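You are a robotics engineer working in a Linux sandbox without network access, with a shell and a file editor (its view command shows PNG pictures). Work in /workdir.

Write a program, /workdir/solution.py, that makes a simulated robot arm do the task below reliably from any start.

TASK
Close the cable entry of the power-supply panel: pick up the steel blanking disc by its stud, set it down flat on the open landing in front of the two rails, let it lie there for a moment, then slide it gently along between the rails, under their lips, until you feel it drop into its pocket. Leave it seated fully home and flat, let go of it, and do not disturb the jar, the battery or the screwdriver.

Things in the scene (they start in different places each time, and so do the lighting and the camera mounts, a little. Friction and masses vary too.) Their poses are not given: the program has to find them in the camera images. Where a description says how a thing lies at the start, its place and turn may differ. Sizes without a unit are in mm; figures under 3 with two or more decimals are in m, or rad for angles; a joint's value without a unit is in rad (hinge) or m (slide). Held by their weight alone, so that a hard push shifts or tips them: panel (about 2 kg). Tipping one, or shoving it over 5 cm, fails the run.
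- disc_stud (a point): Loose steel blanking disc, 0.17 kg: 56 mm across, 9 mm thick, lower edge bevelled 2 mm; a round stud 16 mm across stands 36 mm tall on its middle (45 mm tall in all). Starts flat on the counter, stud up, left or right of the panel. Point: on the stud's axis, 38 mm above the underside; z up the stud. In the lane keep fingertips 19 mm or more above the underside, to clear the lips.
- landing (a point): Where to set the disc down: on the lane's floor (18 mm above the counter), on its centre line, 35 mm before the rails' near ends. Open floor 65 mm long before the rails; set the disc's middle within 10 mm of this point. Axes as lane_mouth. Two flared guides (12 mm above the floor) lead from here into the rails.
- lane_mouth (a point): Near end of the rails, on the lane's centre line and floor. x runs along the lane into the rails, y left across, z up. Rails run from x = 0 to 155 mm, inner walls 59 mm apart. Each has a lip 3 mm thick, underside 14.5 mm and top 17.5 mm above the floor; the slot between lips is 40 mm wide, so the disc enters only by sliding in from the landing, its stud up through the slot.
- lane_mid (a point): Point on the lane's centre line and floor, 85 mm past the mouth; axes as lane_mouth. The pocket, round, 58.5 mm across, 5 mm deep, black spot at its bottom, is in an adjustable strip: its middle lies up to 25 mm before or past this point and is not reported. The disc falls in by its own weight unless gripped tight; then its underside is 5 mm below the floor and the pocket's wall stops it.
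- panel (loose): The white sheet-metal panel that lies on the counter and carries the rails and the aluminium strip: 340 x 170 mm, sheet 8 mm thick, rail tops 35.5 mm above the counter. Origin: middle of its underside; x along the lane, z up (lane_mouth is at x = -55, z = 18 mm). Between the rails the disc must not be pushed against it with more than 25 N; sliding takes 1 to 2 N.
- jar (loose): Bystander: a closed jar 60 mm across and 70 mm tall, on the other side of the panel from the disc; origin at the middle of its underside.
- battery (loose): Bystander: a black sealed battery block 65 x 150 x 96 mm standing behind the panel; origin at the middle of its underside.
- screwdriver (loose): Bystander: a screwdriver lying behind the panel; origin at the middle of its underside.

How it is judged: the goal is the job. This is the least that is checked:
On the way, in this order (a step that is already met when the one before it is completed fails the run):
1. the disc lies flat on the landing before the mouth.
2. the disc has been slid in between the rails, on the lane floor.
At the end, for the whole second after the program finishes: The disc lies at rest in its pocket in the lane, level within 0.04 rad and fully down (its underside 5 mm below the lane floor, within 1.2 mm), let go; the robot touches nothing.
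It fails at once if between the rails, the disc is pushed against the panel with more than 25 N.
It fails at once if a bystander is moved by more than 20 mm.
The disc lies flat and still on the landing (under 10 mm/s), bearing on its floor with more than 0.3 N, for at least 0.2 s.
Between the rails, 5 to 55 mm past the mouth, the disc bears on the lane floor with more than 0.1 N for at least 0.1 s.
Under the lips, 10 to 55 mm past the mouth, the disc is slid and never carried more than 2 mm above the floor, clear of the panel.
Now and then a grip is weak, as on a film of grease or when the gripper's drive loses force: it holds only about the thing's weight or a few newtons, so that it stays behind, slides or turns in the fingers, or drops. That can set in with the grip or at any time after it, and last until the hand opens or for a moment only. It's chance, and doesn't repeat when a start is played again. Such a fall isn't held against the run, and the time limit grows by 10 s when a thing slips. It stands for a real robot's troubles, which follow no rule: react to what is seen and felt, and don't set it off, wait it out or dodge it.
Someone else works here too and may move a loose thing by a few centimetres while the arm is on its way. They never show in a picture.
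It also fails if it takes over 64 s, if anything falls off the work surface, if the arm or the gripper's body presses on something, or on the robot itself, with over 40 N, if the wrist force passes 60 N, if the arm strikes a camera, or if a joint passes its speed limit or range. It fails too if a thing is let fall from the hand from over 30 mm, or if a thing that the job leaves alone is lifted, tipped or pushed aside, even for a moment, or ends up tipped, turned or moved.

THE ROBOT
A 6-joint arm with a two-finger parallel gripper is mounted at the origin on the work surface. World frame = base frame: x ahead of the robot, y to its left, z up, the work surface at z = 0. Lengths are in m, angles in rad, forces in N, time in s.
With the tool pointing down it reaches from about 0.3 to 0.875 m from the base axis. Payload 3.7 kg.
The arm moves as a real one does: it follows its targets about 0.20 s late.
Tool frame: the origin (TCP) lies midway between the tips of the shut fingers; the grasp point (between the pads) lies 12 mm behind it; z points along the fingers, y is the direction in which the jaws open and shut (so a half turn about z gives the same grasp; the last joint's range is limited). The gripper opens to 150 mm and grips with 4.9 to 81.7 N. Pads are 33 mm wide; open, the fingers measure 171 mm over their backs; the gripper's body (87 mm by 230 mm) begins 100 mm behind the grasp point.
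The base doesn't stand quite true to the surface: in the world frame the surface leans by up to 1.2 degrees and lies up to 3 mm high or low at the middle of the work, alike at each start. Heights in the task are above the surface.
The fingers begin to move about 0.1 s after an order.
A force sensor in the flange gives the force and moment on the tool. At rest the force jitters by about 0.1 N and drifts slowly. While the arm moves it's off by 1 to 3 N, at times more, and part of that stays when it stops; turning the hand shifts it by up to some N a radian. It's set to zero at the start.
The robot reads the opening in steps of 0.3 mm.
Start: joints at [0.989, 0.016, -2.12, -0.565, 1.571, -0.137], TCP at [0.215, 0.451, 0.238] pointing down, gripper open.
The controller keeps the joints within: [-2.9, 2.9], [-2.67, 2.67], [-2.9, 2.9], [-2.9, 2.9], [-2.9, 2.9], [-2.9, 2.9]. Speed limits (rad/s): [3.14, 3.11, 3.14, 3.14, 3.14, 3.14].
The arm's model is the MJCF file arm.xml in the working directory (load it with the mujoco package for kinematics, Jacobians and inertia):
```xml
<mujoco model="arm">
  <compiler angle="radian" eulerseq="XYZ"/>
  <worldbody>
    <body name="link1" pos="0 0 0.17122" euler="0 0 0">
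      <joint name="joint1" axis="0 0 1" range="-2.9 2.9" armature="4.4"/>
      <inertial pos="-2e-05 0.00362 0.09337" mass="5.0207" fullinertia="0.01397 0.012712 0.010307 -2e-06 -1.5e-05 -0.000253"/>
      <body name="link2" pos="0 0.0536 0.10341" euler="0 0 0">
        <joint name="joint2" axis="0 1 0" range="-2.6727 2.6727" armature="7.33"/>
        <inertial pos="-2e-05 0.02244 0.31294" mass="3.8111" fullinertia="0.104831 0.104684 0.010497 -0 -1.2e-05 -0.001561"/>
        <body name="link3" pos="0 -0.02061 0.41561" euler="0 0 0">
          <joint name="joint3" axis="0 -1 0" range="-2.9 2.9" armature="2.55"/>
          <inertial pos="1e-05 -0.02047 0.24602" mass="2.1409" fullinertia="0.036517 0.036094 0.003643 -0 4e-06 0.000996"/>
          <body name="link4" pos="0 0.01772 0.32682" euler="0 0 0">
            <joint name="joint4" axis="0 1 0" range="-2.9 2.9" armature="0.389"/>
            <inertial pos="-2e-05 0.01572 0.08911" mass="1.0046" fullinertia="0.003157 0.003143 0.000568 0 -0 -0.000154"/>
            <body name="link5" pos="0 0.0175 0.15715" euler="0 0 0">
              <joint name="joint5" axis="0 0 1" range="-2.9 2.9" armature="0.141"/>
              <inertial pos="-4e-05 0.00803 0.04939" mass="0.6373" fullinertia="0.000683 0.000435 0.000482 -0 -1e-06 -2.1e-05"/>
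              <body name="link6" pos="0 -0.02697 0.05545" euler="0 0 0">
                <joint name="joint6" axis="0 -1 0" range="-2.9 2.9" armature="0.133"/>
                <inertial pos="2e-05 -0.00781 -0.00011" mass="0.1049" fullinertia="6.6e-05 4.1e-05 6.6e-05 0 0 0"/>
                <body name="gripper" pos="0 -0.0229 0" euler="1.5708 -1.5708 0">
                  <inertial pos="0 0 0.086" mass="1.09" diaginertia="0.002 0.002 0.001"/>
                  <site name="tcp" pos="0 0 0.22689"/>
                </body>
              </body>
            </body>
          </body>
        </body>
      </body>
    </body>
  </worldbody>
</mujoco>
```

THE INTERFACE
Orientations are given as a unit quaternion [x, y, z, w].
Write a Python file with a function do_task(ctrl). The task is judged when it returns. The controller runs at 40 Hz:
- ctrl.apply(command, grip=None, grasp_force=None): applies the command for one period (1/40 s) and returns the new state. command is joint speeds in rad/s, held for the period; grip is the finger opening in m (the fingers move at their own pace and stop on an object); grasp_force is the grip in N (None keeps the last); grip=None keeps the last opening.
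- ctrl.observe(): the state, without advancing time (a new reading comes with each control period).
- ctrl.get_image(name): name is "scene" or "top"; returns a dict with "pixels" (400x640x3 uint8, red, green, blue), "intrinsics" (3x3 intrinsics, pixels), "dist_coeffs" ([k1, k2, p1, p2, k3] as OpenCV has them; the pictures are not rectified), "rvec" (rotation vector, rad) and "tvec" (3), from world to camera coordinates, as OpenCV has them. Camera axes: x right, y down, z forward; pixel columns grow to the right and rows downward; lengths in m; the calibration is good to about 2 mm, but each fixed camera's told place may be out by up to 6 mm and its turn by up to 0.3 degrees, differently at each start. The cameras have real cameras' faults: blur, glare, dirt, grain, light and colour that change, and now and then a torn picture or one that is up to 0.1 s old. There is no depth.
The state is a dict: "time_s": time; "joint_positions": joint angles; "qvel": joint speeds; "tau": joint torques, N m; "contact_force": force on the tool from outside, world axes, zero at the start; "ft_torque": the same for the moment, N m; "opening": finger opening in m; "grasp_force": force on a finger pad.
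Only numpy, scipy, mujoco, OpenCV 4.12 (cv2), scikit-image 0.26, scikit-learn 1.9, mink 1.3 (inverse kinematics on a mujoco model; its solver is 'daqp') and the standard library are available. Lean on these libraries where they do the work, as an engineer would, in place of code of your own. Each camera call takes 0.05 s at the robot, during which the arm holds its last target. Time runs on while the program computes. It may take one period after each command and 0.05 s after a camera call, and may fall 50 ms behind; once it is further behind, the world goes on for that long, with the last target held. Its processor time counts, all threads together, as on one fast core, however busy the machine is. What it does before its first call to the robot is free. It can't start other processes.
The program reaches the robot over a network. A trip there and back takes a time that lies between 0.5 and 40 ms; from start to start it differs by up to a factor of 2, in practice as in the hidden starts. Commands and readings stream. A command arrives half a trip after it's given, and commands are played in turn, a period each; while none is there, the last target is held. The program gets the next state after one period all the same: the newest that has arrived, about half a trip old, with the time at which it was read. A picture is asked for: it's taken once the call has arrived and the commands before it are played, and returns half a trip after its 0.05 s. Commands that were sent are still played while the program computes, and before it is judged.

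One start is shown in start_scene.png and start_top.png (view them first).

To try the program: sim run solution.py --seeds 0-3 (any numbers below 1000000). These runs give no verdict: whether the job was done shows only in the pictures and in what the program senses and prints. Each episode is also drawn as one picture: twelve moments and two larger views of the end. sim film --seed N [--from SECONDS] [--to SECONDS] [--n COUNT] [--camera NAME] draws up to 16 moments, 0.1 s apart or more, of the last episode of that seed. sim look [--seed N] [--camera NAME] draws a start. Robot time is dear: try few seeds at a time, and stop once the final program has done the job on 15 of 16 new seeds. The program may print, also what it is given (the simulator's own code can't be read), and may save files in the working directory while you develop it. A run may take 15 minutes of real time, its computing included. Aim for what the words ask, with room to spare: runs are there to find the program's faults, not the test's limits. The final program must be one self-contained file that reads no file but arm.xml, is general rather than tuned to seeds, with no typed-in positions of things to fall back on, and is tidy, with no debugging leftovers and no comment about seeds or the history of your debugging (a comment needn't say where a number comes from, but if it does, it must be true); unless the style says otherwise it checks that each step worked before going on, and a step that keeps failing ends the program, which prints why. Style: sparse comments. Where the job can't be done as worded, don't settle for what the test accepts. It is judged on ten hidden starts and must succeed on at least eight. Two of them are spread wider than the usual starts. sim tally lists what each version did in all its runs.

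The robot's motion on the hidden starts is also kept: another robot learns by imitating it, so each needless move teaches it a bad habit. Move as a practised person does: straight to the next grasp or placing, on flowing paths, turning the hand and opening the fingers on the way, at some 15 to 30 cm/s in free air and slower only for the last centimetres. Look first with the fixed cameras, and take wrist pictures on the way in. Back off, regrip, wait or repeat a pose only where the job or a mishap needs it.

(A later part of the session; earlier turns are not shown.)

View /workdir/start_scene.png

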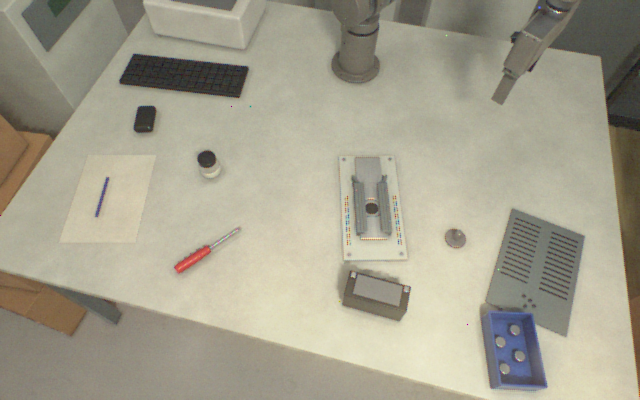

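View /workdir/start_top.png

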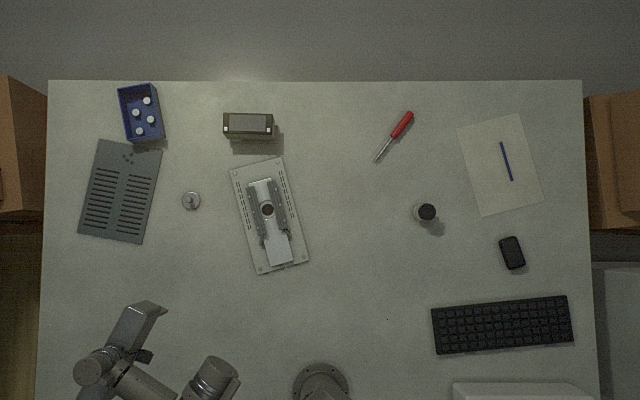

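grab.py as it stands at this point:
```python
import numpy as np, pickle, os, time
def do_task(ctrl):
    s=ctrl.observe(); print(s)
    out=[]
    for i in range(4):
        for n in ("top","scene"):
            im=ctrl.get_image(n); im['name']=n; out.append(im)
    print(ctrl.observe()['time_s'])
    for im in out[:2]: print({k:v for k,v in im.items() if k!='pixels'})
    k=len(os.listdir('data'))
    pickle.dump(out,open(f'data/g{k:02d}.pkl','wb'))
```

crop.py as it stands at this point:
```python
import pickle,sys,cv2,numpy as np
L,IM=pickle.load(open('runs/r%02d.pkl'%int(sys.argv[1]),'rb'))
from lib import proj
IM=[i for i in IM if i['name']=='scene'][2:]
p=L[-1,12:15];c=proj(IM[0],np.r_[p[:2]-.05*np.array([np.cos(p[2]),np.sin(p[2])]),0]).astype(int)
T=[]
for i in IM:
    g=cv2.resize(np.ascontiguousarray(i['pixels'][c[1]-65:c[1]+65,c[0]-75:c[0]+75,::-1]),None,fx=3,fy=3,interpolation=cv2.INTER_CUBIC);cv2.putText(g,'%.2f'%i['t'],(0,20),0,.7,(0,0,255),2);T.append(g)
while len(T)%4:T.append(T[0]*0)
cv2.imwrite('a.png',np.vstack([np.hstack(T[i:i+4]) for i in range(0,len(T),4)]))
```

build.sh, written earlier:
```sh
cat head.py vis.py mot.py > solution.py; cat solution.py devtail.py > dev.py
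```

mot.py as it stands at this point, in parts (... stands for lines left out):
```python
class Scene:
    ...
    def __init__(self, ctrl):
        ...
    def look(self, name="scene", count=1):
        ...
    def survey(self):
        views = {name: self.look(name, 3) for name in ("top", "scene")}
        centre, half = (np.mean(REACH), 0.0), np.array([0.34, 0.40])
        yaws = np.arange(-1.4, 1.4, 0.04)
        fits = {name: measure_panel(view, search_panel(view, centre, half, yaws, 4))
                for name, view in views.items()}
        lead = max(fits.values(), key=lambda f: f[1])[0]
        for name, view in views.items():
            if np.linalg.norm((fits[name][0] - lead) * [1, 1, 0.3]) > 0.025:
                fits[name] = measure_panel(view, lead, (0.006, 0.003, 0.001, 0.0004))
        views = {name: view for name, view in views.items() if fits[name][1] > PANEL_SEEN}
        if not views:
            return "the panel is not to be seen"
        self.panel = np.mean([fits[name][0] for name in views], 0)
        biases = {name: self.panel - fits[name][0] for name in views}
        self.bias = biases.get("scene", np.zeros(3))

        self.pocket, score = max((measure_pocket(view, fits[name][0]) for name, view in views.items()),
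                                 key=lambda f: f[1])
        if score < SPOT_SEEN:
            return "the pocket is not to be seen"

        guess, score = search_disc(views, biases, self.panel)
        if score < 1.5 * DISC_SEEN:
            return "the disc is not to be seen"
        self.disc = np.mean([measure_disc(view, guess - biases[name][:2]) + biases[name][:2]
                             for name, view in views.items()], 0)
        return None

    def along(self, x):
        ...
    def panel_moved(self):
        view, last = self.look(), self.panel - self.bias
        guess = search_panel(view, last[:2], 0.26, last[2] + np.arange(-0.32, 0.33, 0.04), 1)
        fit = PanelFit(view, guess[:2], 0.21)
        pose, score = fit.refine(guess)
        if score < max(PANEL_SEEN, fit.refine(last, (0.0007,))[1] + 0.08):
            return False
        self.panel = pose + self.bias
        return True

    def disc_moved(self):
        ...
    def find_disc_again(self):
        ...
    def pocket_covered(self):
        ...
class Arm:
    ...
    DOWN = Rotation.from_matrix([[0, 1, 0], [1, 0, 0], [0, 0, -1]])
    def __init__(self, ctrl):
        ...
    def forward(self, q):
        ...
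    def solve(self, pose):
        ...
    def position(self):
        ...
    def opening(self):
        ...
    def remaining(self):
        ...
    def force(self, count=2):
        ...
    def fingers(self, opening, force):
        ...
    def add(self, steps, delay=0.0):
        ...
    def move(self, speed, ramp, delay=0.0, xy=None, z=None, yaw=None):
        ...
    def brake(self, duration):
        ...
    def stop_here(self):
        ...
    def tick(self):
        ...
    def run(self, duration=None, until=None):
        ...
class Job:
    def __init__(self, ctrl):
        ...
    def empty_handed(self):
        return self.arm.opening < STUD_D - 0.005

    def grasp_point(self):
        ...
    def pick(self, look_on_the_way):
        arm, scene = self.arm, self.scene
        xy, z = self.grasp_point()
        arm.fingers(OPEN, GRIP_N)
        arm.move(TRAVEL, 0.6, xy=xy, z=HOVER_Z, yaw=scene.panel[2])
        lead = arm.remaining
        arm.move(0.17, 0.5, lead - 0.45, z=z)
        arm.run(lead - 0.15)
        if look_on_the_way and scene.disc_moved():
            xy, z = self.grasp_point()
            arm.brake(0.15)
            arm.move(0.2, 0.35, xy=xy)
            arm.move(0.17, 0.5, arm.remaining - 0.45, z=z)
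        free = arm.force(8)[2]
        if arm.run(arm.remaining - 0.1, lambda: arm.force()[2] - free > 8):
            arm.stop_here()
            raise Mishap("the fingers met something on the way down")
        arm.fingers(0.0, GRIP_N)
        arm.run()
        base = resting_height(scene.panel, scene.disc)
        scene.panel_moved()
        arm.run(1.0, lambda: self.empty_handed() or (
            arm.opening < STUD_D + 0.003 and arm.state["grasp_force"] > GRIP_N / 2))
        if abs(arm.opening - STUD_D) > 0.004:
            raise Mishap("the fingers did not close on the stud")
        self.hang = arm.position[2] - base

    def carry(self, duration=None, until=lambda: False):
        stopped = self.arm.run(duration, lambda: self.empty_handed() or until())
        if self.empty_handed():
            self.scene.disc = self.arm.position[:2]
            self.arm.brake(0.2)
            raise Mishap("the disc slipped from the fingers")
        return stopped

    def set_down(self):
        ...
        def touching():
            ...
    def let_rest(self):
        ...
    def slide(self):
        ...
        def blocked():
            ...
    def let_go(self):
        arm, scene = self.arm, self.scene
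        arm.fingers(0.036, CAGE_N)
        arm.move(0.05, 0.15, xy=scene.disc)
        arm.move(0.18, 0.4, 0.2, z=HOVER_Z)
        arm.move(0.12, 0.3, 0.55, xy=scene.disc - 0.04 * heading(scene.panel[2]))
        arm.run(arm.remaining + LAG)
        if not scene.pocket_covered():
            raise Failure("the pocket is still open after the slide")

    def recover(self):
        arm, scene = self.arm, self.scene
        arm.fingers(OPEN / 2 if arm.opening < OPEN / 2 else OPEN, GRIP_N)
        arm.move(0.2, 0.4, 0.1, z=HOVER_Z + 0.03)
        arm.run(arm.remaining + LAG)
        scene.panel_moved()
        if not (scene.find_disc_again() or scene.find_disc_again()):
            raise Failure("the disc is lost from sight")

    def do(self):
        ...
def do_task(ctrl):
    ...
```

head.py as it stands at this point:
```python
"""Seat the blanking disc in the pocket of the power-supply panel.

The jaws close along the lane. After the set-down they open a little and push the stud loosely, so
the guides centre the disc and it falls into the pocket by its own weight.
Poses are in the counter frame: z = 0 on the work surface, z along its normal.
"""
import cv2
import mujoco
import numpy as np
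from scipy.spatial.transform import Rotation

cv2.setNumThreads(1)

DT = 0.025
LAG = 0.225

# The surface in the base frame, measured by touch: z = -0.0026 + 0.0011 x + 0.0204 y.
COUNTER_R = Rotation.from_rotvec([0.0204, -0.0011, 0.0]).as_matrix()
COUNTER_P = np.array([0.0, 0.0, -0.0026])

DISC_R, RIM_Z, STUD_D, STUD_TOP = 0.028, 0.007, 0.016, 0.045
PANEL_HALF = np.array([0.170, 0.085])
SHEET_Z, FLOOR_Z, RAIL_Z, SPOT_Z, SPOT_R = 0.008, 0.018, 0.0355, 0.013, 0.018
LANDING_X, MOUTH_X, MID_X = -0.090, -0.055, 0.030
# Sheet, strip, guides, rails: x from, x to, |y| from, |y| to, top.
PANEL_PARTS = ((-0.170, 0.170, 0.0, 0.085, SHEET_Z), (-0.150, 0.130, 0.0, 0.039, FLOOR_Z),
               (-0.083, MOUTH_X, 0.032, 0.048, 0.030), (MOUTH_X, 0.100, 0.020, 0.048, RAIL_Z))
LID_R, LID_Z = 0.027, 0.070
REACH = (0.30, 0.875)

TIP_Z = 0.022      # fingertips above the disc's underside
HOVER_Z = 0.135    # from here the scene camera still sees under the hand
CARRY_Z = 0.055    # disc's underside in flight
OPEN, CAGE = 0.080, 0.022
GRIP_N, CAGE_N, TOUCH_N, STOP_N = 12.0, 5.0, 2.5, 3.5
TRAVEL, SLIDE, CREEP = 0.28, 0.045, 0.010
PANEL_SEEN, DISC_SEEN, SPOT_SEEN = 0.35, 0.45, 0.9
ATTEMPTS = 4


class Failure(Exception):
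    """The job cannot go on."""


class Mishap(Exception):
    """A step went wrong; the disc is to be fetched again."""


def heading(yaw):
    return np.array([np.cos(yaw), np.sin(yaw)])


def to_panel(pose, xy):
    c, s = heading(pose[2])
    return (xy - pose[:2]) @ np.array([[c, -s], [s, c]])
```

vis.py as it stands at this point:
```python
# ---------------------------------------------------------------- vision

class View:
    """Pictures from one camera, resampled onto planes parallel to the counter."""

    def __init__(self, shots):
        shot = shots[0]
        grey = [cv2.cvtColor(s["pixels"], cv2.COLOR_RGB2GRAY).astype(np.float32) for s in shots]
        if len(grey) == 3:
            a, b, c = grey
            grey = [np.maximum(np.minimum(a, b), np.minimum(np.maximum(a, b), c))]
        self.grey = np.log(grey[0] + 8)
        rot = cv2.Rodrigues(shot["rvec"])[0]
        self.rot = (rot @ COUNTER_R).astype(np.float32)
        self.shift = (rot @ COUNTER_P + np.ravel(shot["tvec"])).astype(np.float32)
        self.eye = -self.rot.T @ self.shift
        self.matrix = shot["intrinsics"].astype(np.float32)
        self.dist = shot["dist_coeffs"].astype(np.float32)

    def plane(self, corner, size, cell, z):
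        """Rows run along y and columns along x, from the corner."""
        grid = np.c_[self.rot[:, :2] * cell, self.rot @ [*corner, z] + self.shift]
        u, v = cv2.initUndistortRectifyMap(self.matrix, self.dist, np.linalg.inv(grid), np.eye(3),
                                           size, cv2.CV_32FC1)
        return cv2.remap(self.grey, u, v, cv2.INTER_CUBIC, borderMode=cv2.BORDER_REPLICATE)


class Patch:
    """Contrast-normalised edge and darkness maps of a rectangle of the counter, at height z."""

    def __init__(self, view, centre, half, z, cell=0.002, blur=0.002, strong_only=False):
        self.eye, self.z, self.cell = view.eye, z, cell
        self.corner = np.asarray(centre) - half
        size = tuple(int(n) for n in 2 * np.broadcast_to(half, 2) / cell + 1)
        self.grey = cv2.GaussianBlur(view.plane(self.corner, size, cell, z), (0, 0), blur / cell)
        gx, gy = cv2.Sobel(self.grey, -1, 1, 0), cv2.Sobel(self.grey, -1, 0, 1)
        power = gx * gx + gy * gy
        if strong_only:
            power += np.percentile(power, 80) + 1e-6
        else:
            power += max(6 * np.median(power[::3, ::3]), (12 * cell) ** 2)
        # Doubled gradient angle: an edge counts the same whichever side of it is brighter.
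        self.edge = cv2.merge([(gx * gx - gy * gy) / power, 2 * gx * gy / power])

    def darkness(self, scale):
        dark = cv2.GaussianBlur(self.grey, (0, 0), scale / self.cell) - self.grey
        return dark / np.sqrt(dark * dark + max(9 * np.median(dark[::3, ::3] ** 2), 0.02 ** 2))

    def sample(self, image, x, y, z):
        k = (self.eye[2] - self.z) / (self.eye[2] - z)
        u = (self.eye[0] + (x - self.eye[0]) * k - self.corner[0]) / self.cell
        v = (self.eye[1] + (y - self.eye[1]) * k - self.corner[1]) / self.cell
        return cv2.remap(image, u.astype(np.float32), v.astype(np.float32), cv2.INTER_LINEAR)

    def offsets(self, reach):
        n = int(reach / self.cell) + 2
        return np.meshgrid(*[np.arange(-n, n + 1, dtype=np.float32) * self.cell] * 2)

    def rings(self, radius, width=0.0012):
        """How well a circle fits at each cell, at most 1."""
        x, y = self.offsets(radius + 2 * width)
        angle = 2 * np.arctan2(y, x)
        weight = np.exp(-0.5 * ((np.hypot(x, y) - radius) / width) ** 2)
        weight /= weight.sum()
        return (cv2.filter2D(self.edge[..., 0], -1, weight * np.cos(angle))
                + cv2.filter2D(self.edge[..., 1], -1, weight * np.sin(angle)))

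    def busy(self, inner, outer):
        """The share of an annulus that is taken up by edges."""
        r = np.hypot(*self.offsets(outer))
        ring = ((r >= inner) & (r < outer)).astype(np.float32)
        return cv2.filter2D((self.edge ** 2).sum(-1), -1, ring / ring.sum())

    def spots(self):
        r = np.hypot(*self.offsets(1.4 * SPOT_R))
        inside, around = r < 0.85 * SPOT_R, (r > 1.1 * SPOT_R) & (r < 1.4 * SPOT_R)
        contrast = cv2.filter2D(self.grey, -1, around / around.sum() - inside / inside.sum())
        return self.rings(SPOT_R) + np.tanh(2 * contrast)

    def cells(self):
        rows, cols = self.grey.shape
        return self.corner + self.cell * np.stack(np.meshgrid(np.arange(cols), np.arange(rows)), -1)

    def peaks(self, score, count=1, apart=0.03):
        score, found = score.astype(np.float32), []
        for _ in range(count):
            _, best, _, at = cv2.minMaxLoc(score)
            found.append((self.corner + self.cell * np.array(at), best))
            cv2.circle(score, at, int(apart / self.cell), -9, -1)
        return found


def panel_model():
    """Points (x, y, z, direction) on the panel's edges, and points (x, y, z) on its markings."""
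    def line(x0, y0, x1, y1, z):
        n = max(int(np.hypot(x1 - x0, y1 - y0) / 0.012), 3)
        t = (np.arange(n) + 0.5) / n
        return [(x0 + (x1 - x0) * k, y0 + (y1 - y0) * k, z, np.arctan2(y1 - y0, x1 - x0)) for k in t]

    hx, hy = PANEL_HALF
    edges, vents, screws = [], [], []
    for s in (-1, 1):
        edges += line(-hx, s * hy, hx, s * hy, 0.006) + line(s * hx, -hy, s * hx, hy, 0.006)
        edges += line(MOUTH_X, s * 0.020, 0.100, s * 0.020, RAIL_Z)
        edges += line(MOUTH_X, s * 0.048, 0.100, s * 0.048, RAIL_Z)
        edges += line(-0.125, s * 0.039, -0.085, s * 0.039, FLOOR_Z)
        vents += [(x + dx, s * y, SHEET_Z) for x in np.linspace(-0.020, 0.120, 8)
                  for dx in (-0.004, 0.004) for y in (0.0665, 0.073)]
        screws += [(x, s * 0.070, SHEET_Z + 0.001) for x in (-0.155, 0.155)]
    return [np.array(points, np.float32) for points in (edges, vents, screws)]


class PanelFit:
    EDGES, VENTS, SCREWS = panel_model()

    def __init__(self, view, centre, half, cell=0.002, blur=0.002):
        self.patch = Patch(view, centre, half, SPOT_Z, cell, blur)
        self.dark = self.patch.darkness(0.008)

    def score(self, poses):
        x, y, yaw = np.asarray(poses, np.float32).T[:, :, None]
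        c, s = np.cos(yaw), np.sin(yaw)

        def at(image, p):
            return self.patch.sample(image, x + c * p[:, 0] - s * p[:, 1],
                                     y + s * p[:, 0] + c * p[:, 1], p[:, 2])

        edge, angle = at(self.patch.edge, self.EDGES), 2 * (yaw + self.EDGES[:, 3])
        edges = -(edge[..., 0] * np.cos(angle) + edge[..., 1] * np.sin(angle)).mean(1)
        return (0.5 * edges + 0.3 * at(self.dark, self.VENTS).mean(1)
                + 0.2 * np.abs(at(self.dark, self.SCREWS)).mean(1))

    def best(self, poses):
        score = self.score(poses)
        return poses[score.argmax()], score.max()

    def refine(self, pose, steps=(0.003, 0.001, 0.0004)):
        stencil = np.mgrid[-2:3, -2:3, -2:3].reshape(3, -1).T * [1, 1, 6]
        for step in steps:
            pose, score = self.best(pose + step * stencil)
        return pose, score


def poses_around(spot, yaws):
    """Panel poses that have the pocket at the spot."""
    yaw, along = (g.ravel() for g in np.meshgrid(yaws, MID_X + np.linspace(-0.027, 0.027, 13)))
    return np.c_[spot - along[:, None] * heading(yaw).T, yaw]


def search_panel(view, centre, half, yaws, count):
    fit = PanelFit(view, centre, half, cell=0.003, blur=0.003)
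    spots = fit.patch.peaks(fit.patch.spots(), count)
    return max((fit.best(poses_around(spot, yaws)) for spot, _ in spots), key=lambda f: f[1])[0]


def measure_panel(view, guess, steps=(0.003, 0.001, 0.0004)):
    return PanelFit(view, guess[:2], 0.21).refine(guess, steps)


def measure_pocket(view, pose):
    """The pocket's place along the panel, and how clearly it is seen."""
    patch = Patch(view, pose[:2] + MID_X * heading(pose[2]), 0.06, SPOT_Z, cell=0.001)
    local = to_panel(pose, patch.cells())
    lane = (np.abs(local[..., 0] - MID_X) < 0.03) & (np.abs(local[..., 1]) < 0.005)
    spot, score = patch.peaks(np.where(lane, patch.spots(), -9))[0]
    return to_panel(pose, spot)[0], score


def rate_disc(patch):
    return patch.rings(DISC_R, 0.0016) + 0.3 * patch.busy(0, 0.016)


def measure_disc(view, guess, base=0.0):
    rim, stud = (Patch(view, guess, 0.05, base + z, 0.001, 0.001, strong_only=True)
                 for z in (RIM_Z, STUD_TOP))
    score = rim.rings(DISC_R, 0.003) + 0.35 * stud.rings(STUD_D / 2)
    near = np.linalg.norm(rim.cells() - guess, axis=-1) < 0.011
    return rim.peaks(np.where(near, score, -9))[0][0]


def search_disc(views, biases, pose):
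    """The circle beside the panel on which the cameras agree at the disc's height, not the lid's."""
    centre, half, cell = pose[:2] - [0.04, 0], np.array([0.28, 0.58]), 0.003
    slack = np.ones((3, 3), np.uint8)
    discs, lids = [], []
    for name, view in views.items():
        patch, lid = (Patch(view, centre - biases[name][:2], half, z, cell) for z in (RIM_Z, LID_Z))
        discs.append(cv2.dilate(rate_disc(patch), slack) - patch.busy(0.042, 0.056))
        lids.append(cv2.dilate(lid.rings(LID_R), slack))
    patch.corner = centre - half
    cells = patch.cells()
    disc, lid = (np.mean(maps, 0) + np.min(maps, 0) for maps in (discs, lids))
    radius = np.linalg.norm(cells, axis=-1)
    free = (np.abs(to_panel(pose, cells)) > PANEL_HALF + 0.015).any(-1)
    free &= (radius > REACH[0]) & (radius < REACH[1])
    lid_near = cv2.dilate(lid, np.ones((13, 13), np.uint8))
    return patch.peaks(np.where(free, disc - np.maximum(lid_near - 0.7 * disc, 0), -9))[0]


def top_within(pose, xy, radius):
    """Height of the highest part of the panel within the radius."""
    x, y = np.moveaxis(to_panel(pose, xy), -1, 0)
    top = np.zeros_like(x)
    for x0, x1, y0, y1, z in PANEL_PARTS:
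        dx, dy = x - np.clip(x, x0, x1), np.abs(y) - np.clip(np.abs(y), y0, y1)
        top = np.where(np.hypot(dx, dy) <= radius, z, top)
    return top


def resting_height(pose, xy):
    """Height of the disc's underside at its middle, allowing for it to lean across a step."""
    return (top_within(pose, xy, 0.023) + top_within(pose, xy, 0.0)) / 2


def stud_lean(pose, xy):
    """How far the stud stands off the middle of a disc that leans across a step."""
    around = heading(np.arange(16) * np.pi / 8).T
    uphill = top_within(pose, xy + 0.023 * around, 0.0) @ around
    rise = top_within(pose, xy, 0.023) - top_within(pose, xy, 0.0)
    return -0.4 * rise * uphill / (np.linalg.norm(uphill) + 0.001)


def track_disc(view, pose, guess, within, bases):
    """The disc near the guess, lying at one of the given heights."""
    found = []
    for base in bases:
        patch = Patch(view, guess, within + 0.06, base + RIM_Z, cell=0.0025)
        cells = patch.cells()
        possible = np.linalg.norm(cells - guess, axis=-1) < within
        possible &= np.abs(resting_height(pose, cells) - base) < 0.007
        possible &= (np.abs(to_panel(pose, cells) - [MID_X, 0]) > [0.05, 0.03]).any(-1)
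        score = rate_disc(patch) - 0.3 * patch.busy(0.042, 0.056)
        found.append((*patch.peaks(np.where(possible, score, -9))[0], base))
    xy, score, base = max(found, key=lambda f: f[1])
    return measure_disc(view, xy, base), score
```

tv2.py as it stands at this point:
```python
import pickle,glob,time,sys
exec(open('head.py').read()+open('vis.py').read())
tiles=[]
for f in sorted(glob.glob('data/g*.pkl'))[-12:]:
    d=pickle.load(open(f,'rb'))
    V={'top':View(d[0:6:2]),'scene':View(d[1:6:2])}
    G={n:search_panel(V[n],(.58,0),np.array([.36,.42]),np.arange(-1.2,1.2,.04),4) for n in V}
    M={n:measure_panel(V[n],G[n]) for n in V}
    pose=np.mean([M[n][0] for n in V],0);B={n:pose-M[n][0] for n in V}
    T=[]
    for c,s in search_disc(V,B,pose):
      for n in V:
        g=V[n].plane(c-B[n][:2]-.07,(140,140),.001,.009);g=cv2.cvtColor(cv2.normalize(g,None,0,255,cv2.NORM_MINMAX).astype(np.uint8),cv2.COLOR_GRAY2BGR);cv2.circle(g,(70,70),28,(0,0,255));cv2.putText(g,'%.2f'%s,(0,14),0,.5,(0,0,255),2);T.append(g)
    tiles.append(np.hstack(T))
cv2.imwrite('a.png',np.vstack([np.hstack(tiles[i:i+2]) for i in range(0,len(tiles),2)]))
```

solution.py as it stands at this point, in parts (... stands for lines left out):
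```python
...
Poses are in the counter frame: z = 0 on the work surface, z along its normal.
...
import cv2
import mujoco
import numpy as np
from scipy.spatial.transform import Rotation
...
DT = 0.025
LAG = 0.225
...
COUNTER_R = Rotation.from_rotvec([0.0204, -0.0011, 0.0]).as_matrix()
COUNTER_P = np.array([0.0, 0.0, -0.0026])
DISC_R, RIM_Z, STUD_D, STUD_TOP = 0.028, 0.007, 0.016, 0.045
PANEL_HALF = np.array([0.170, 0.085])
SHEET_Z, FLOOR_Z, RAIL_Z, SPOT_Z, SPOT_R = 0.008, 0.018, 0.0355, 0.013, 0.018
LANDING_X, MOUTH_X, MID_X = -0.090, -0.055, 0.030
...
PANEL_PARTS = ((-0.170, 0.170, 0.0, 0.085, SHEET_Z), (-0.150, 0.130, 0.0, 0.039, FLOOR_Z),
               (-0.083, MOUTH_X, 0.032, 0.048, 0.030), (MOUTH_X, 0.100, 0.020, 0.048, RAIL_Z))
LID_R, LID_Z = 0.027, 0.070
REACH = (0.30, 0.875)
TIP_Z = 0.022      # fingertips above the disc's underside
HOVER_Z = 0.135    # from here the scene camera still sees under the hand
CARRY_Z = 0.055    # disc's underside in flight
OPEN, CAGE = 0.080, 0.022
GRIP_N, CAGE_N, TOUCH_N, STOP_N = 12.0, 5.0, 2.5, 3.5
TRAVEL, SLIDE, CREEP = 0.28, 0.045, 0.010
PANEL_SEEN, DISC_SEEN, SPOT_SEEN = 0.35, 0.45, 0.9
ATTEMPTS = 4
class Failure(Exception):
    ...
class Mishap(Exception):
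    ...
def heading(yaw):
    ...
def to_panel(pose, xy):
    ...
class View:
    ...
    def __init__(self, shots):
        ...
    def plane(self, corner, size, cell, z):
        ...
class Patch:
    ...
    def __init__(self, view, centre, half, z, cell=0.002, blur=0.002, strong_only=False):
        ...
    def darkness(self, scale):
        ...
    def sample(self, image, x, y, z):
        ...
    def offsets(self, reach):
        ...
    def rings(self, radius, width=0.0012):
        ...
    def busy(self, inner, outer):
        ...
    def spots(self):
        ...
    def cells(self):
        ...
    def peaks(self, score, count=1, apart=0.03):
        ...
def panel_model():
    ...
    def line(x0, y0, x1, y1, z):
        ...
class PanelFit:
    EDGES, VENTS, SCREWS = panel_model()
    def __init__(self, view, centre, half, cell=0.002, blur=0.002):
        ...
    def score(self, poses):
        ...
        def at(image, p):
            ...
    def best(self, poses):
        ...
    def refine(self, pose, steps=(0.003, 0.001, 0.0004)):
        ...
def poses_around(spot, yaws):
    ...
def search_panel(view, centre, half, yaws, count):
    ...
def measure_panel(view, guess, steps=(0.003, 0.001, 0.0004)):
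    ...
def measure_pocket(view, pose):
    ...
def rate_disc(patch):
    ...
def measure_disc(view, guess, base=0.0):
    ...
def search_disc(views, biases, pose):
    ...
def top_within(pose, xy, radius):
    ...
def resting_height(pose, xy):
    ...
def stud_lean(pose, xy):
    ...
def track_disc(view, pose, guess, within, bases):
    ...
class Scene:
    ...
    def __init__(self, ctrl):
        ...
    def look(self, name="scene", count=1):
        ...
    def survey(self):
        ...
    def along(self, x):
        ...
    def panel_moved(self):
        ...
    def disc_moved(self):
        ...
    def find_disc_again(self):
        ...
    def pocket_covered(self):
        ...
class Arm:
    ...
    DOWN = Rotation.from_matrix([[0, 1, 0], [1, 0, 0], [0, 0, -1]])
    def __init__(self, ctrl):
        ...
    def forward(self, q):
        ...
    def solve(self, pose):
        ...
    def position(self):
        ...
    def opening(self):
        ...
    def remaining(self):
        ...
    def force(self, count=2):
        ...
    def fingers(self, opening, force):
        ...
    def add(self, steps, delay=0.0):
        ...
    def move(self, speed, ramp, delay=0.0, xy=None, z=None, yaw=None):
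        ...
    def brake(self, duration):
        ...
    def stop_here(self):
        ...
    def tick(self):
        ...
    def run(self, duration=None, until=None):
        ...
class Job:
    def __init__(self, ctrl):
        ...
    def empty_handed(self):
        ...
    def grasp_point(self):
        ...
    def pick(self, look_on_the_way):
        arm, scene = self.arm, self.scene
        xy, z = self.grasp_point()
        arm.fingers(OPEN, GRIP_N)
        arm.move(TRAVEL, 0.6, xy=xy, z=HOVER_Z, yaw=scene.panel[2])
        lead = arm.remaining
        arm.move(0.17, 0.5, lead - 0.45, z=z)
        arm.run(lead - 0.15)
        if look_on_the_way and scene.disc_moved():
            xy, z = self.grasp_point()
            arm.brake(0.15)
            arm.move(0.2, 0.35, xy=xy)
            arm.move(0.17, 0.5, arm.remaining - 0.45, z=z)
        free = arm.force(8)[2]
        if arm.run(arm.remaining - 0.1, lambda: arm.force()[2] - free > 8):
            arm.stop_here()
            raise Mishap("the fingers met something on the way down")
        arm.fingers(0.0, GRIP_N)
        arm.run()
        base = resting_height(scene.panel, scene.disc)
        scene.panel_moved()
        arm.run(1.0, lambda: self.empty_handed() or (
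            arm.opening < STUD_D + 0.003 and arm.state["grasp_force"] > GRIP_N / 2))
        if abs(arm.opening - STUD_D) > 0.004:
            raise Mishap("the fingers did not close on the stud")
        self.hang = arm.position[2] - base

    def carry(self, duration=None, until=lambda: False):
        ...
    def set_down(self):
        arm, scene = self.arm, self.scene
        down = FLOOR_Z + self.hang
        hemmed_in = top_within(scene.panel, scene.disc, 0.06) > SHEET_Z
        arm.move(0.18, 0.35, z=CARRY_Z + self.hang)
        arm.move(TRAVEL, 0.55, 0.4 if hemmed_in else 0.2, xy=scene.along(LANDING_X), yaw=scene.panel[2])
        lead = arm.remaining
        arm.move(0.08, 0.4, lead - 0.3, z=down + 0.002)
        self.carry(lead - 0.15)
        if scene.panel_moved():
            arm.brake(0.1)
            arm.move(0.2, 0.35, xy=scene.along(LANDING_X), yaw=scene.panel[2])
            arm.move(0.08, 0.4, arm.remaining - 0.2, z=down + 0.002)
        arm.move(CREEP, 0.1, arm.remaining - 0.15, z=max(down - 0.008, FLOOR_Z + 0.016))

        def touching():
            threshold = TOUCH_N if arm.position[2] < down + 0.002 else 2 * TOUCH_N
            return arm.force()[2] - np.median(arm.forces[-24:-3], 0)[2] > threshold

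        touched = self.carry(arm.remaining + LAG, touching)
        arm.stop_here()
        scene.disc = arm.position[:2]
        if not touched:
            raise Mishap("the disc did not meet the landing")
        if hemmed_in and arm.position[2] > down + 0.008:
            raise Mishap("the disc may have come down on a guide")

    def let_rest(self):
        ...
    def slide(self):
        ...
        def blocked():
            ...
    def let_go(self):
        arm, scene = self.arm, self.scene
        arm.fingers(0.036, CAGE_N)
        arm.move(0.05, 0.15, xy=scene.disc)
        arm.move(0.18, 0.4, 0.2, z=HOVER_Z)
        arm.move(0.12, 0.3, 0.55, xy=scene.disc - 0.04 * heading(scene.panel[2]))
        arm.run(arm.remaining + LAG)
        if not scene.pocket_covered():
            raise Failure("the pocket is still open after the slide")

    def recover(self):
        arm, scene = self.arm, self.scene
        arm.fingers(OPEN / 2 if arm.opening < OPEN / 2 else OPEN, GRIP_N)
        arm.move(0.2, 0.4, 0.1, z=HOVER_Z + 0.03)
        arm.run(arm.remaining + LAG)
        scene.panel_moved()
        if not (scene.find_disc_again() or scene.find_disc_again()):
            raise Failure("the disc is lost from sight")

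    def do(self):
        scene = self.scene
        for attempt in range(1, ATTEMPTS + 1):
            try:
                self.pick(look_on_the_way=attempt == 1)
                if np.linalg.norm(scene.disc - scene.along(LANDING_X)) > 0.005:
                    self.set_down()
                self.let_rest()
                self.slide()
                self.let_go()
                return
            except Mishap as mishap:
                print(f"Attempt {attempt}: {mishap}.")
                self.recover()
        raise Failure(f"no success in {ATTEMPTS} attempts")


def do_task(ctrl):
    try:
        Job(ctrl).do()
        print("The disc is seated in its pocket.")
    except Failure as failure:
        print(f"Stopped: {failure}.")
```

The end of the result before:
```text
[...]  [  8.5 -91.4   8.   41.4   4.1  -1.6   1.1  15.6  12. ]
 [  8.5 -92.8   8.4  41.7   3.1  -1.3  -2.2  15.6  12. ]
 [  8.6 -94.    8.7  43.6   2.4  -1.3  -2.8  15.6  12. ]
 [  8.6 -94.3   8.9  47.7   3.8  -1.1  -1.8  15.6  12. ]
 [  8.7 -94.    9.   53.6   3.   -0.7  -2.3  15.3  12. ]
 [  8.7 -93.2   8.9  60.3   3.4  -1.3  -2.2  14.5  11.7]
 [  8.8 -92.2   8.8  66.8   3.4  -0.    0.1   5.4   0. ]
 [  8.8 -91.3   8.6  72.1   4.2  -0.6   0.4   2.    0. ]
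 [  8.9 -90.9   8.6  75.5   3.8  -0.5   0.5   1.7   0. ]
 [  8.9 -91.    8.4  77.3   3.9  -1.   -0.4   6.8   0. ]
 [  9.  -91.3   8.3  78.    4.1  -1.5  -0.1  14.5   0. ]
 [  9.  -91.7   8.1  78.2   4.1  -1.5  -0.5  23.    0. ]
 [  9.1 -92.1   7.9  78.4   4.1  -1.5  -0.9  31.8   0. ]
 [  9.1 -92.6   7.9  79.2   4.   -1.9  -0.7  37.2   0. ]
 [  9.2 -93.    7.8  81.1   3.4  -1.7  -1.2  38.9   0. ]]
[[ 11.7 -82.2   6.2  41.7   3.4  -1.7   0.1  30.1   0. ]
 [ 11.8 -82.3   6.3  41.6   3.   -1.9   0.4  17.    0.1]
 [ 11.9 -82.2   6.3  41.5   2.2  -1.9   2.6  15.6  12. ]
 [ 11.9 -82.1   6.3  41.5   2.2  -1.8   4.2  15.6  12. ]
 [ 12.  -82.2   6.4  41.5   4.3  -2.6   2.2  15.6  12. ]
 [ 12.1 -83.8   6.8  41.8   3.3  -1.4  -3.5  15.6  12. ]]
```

```bash
cd /workdir; python - <<'E'
s=open('mot.py').read()
s=s.replace("self.arm.opening < STUD_D - 0.005","self.arm.opening < STUD_D - 0.003")
s=s.replace('''        stopped = self.arm.run(duration, lambda: self.empty_handed() or until())
        if self.empty_handed():
            self.scene.disc = self.arm.position[:2]
            self.arm.brake(0.2)
''','''        arm = self.arm
        stopped = arm.run(duration, lambda: self.empty_handed() or until())
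        if self.empty_handed():
            self.scene.disc = arm.position[:2]
            arm.brake(0.2)
            if arm.last_step[2] < 0:
                arm.move(0.25, 0.05, z=arm.position[2] + 0.005)
''')
s=s.replace("if abs(arm.opening - STUD_D) > 0.004:","if abs(arm.opening - STUD_D) > 0.003:")
s=s.replace("""        arm.fingers(OPEN / 2 if arm.opening < OPEN / 2 else OPEN, GRIP_N)
""","""        arm.fingers(max(arm.opening, RELEASE), GRIP_N)
""").replace("arm.fingers(0.036, CAGE_N)","arm.fingers(RELEASE, CAGE_N)")
s=s.replace("""        centre, half = (np.mean(REACH), 0.0), np.array([0.34, 0.40])
""","").replace("search_panel(view, centre, half, yaws, 4)","search_panel(view, AREA_CENTRE, AREA_HALF, yaws, 5)")
open('mot.py','w').write(s)
s=open('head.py').read()
s=s.replace("OPEN, CAGE = 0.080, 0.022","OPEN, RELEASE, CAGE = 0.080, 0.036, 0.022").replace("REACH = (0.30, 0.875)\n","REACH = (0.30, 0.875)\nAREA_CENTRE, AREA_HALF = np.array([0.56, 0.0]), np.array([0.34, 0.60])\n")
open('head.py','w').write(s)
s=open('vis.py').read()
s=s.replace("pose[:2] - [0.04, 0], np.array([0.28, 0.58]), 0.003","AREA_CENTRE, AREA_HALF, 0.003")
open('vis.py','w').write(s)
E
sim run grab.py --seeds 20-43 | tail -1
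cat > tv3.py <<'E'
import pickle,glob,time,sys
exec(open('head.py').read()+open('vis.py').read().replace("0.7 * disc, 0), -9))[0]","0.7 * disc, 0), -9),2)").replace("penalty, -9))[0]","penalty, -9),2)"))
np.set_printoptions(suppress=True,precision=3,linewidth=200)
tiles=[]
for f in sorted(glob.glob('data/g*.pkl')):
    d=pickle.load(open(f,'rb'));t=time.process_time()
    V={'top':View(d[0:6:2]),'scene':View(d[1:6:2])}
    M={n:measure_panel(V[n],search_panel(V[n],AREA_CENTRE,AREA_HALF,np.arange(-1.4,1.4,.04),5)) for n in V}
    pose=np.mean([M[n][0] for n in V],0);B={n:pose-M[n][0] for n in V}
    K={n:measure_pocket(V[n],M[n][0]) for n in V}
    c=search_disc(V,B,pose)
    D={n:measure_disc(V[n],c[0][0]-B[n][:2]) for n in V};t=time.process_time()-t
    tr=track_disc(View(d[7:8]),M['scene'][0],D['scene']+[.02,.02],.08,[0.]); tr2=track_disc(View(d[7:8]),M['scene'][0],D['scene']*[1,0]+[-.15,0],.08,[0.])
    print(f[5:8],pose,(B['top']*2e3).round(0),np.array([M[n][1] for n in V]).round(2),'pk',np.array([K[n][1] for n in V]).round(1),'%.0f'%(1e3*(K['top'][0]-K['scene'][0])),'disc',c[0][0],np.array([x[1] for x in c]).round(2),((D['scene']+B['scene'][:2]-D['top']-B['top'][:2])*1e3).round(0),'trk',((tr[0]-D['scene'])*1e3).round(0),'%.2f %.2f t %.2f'%(tr[1],tr2[1],t))
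    T=[]
    for n in V:
        g=V[n].plane(D[n]-.05,(140,140),.1/140,.007);g=cv2.cvtColor(cv2.normalize(g,None,0,255,cv2.NORM_MINMAX).astype(np.uint8),cv2.COLOR_GRAY2BGR);cv2.circle(g,(70,70),39,(0,0,255));T.append(g)
    tiles.append(np.hstack(T))
while len(tiles)%6:tiles.append(tiles[0]*0)
cv2.imwrite('a.png',np.vstack([np.hstack(tiles[i:i+6]) for i in range(0,len(tiles),6)]))
E
OMP_NUM_THREADS=1 python tv3.py
```

View /workdir/a.png

```text
24 run
g00 [ 0.646 -0.056 -0.391] [-13.  -2.   6.] [0.89 0.78] pk [1.8 1.7] 0 disc [0.589 0.351] [1.55 0.34] [-1.  2.] trk [1. 0.] 0.85 0.15 t 0.29
g01 [0.65  0.056 0.356] [  8. -10.   1.] [0.86 0.77] pk [1.7 1.6] -0 disc [ 0.466 -0.327] [1.53 0.57] [4. 2.] trk [1. 0.] 0.99 0.10 t 0.26
g02 [ 0.574  0.068 -0.328] [-8.  5.  4.] [0.9  0.83] pk [1.8 1.6] -0 disc [ 0.52  -0.246] [1.72 0.46] [2. 1.] trk [ 0. -1.] 0.96 0.20 t 0.20
g03 [ 0.57  -0.058  0.063] [-0.  5.  2.] [0.82 0.82] pk [1.8 1.7] -1 disc [0.49  0.354] [1.8  0.57] [ 4. -2.] trk [-0.  0.] 1.03 0.20 t 0.24
g04 [ 0.658  0.021 -0.335] [ 0.  1. 14.] [0.84 0.76] pk [1.8 1.4] -0 disc [0.493 0.429] [1.45 0.45] [-4.  3.] trk [-0.  0.] 0.84 0.16 t 0.28
g05 [ 0.552  0.015 -0.173] [-1. -4.  6.] [0.82 0.74] pk [1.7 1.7] -1 disc [0.427 0.384] [1.65 0.55] [-2. -3.] trk [1. 1.] 0.84 0.14 t 0.27
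g06 [ 0.521  0.075 -0.097] [4. 4. 2.] [0.68 0.78] pk [1.9 1.7] -1 disc [ 0.457 -0.309] [1.58 0.58] [3. 0.] trk [1. 1.] 0.90 0.12 t 0.26
g07 [ 0.545  0.039 -0.219] [-5.  5. -1.] [0.83 0.82] pk [1.8 1.7] -0 disc [ 0.49  -0.207] [1.87 0.9 ] [1. 1.] trk [-0. -0.] 1.05 0.23 t 0.24
g08 [0.522 0.072 0.22 ] [  6.   1. -17.] [0.79 0.63] pk [1.8 1.8] -1 disc [0.478 0.267] [1.47 0.49] [ 4. -1.] trk [0. 1.] 0.81 0.12 t 0.21
g09 [0.586 0.05  0.22 ] [-10.   2.   4.] [0.82 0.85] pk [1.7 1.7] 0 disc [ 0.553 -0.285] [1.61 0.95] [3. 1.] trk [0. 0.] 0.95 0.15 t 0.24
g10 [ 0.602 -0.109 -0.284] [3. 4. 0.] [0.86 0.81] pk [1.9 1.6] 0 disc [0.421 0.336] [1.2  0.74] [0. 0.] trk [0. 0.] 0.83 0.10 t 0.24
g11 [ 0.611 -0.07  -0.374] [ 4. -3.  0.] [0.56 0.75] pk [1.5 1.3] 1 disc [0.487 0.342] [1.61 0.66] [0. 1.] trk [-0.  0.] 0.86 0.18 t 0.27
g12 [ 0.543 -0.007  0.119] [-6.  6.  2.] [0.74 0.77] pk [1.6 1.7] 0 disc [ 0.589 -0.285] [1.67 0.77] [4. 3.] trk [ 0. -1.] 1.04 -0.01 t 0.27
g13 [ 0.621 -0.06  -0.332] [-8. -7.  5.] [0.84 0.86] pk [1.8 1.3] 1 disc [0.583 0.279] [1.69 0.87] [-1. -1.] trk [0. 0.] 1.02 0.20 t 0.26
g14 [ 0.64  -0.018  0.018] [ 3.  3. -7.] [0.74 0.74] pk [1.8 1.5] 0 disc [ 0.595 -0.255] [1.72 0.6 ] [-2.  1.] trk [0. 0.] 1.08 0.10 t 0.25
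g15 [ 0.609  0.097 -0.31 ] [-4.  8. -2.] [0.88 0.88] pk [1.8 1.7] -0 disc [ 0.58  -0.363] [1.64 0.72] [3. 1.] trk [0. 1.] 0.95 0.15 t 0.27
g16 [ 0.582 -0.079  0.007] [ 5. -8. -1.] [0.84 0.82] pk [1.9 1.8] -1 disc [0.565 0.222] [1.71 0.72] [ 0. -1.] trk [0. 1.] 0.96 0.18 t 0.28
g17 [ 0.561  0.099 -0.139] [ 2.  8. -2.] [0.83 0.89] pk [1.8 1.7] 1 disc [ 0.652 -0.231] [1.25 0.59] [-1.  4.] trk [0. 0.] 0.93 0.13 t 0.28
g18 [0.625 0.029 0.168] [10.  4.  4.] [0.8  0.79] pk [1.8 1.8] -0 disc [ 0.52  -0.354] [1.69 0.64] [3. 0.] trk [0. 0.] 0.91 0.11 t 0.26
g19 [ 0.559  0.013 -0.106] [ 5. -1.  1.] [0.72 0.8 ] pk [1.8 1.5] 0 disc [0.487 0.228] [1.53 0.63] [ 0. -0.] trk [0. 0.] 0.97 0.15 t 0.25
g20 [ 0.575 -0.108 -0.187] [ 7. -3. -5.] [0.82 0.77] pk [1.8 1.4] -0 disc [0.475 0.312] [1.7  0.49] [6. 0.] trk [-0.  0.] 1.00 0.12 t 0.27
g21 [ 0.518 -0.057  0.08 ] [ 6.  1. 12.] [0.73 0.78] pk [1.8 1.7] 0 disc [0.499 0.216] [1.54 0.81] [1. 1.] trk [ 1. -0.] 0.89 0.27 t 0.24
g22 [ 0.647  0.155 -0.371] [ 3.  0. -4.] [0.87 0.87] pk [1.8 1.6] -0 disc [0.43  0.441] [1.32 0.76] [2. 0.] trk [ 0. -1.] 0.88 0.13 t 0.26
g23 [ 0.604  0.041 -0.018] [-12.  -4.   8.] [0.82 0.79] pk [1.7 1.6] 0 disc [ 0.508 -0.375] [1.45 0.69] [ 1. -2.] trk [ 0. -0.] 0.84 0.13 t 0.25
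g24 [ 0.606  0.087 -0.201] [-2. -0. -1.] [0.88 0.84] pk [1.8 1.8] 0 disc [0.418 0.252] [1.41 0.7 ] [0. 0.] trk [0. 0.] 0.79 0.10 t 0.27
g25 [ 0.517  0.048 -0.141] [ -4. -12.  -2.] [0.82 0.82] pk [1.6 1.7] 1 disc [0.562 0.363] [1.83 0.9 ] [-1. -2.] trk [-0.  0.] 0.99 0.17 t 0.23
g26 [0.553 0.008 0.126] [-0.  3. -5.] [0.82 0.84] pk [1.9 1.7] 0 disc [ 0.64  -0.249] [1.63 0.71] [2. 3.] trk [ 1. -1.] 0.93 -9.00 t 0.20
g27 [0.539 0.078 0.352] [ 0. -8. -7.] [0.86 0.78] pk [1.9 1.4] -1 disc [ 0.568 -0.372] [1.6  0.63] [ 1. -0.] trk [-0.  0.] 0.88 0.14 t 0.24
g28 [ 0.523 -0.095  0.16 ] [1. 4. 0.] [0.86 0.82] pk [1.8 1.8] -1 disc [0.466 0.21 ] [1.75 0.88] [5. 4.] trk [-1. -1.] 0.93 0.15 t 0.25
g29 [ 0.618 -0.004 -0.076] [ 1.  8. -8.] [0.76 0.8 ] pk [1.8 1.6] -1 disc [ 0.55  -0.213] [1.67 0.76] [2. 2.] trk [ 0. -0.] 0.92 0.16 t 0.29
g30 [0.547 0.073 0.108] [ -8. -10.   0.] [0.82 0.86] pk [1.8 1.6] 0 disc [ 0.511 -0.273] [1.52 0.73] [1. 0.] trk [0. 0.] 0.92 0.16 t 0.27
g31 [ 0.513  0.029 -0.154] [5. 6. 0.] [0.81 0.81] pk [1.1 1.5] 0 disc [ 0.592 -0.279] [1.82 0.89] [-1.  2.] trk [-0.  0.] 0.96 0.10 t 0.25
g32 [ 0.593 -0.064 -0.352] [12. 11.  4.] [0.86 0.79] pk [1.8 1.5] 0 disc [ 0.496 -0.378] [1.66 0.85] [2. 1.] trk [0. 0.] 1.03 0.10 t 0.28
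g33 [0.624 0.15  0.261] [ 3. -4. -3.] [0.89 0.87] pk [1.7 1.8] 0 disc [ 0.592 -0.183] [1.45 0.85] [ 0. -1.] trk [0. 0.] 0.96 0.19 t 0.27
g34 [0.596 0.05  0.159] [-2.  1. -7.] [0.81 0.83] pk [1.8 1.8] -1 disc [ 0.49  -0.417] [1.56 0.76] [ 3. -1.] trk [-0.  1.] 0.94 0.10 t 0.27
g35 [ 0.628 -0.093  0.271] [2. 2. 1.] [0.83 0.76] pk [1.9 1.7] 0 disc [ 0.412 -0.204] [1.84 0.69] [3. 2.] trk [-1.  0.] 0.97 0.08 t 0.28
```

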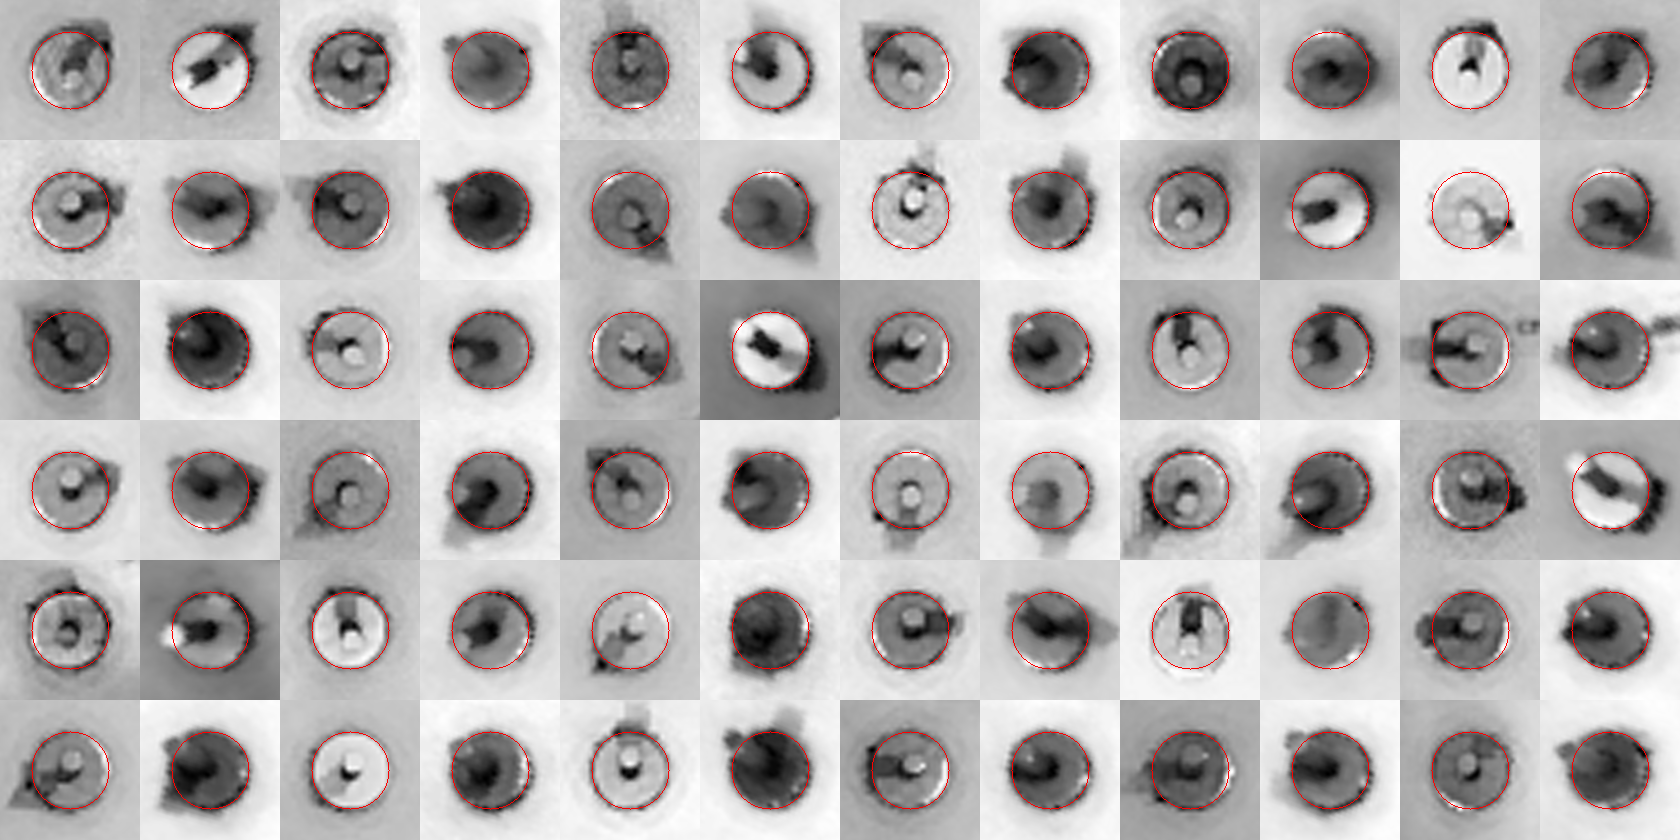

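```bash
cd /workdir; python - <<'E'
s=open('mot.py').read()
s=s.replace('''            arm.stop_here()
            arm.run()
            raise Failure("the disc is jammed in the lane")''','''            arm.stop_here()
            scene.disc = arm.position[:2] + play * forward
            self.let_go()
            raise Failure("the disc is jammed in the lane")''')
s=s.replace('''        arm.run(arm.remaining + LAG)
        if not scene.pocket_covered():
            raise Failure("the pocket is still open after the slide")
''','''        arm.run(arm.remaining + LAG)
''')
s=s.replace('''                self.let_go()
                return
''','''                self.let_go()
                if not scene.pocket_covered():
                    raise Failure("the pocket is still open after the slide")
                return
''')
s=s.replace('''        Job(ctrl).do()
        print("The disc is seated in its pocket.")''','''        Job(ctrl).do()
        print("The disc was felt to drop and is seen in its pocket.")''')
open('mot.py','w').write(s)
E
sh build.sh; cat > tp.py <<'E'
import pickle,glob
exec(open('solution.py').read())
np.set_printoptions(suppress=True,precision=1,linewidth=200)
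class C:
    def __init__(s,ims):s.ims=list(ims)
    def get_image(s,n):return s.ims.pop(0)
rng=np.random.default_rng(0)
for f in sorted(glob.glob('runs/r*.pkl')):
    L,IM=pickle.load(open(f,'rb'));S=Scene(C(IM[:6]));p0=S.panel.copy();o=[]
    for im in (IM[7],IM[-3],IM[-2]):
        w=0
        for k in range(6):
            a=rng.uniform(0,6.3);S.panel=p0+np.r_[rng.uniform(.012,.05)*heading(a),rng.uniform(-.15,.15)];S.ctrl=C([im]);S.panel_moved()
            w=max(w,np.linalg.norm(S.along(LANDING_X)-p0[:2]-LANDING_X*heading(p0[2]))*1e3)
        o.append(w)
    print(f,np.array(o))
E
python tp.py; awk 'length>105' solution.py
```

```text
runs/r00.pkl [0.2 1.1 1.3]
runs/r01.pkl [1.  0.7 1.3]
runs/r02.pkl [0.5 0.7 0.5]
runs/r03.pkl [ 0.6  0.8 20.4]
runs/r04.pkl [0.4 1.  1.1]
runs/r05.pkl [0.4 0.5 0.7]
runs/r06.pkl [0.5 0.6 2.8]
runs/r07.pkl [0.4 0.7 0.8]
runs/r08.pkl [3.6 0.8 0.9]
runs/r09.pkl [0.3 0.7 0.4]
            error = np.r_[COUNTER_R @ (pose[:3] - position), COUNTER_R @ (wanted * turn.inv()).as_rotvec()]
```

```bash
cd /workdir; sed -i 's/np.arange(-0.32, 0.33, 0.04), 1)/np.arange(-0.32, 0.33, 0.04), 3)/' mot.py; python - <<'E'
s=open('mot.py').read()
s=s.replace("""            error = np.r_[COUNTER_R @ (pose[:3] - position), COUNTER_R @ (wanted * turn.inv()).as_rotvec()]""","""            error = np.r_[COUNTER_R @ (pose[:3] - position),
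                          COUNTER_R @ (wanted * turn.inv()).as_rotvec()]""")
open('mot.py','w').write(s)
E
sh build.sh; python tp.py; python crop.py 3
```

View /workdir/a.png

```text
runs/r00.pkl [0.2 1.1 1.3]
runs/r01.pkl [1.  0.7 1.3]
runs/r02.pkl [0.5 0.7 0.5]
runs/r03.pkl [ 0.6  0.8 20.4]
runs/r04.pkl [0.4 1.  1.1]
runs/r05.pkl [0.4 0.5 0.7]
runs/r06.pkl [0.5 0.6 2.8]
runs/r07.pkl [0.4 0.7 0.8]
runs/r08.pkl [3.6 0.8 0.9]
runs/r09.pkl [0.3 0.7 0.4]
```

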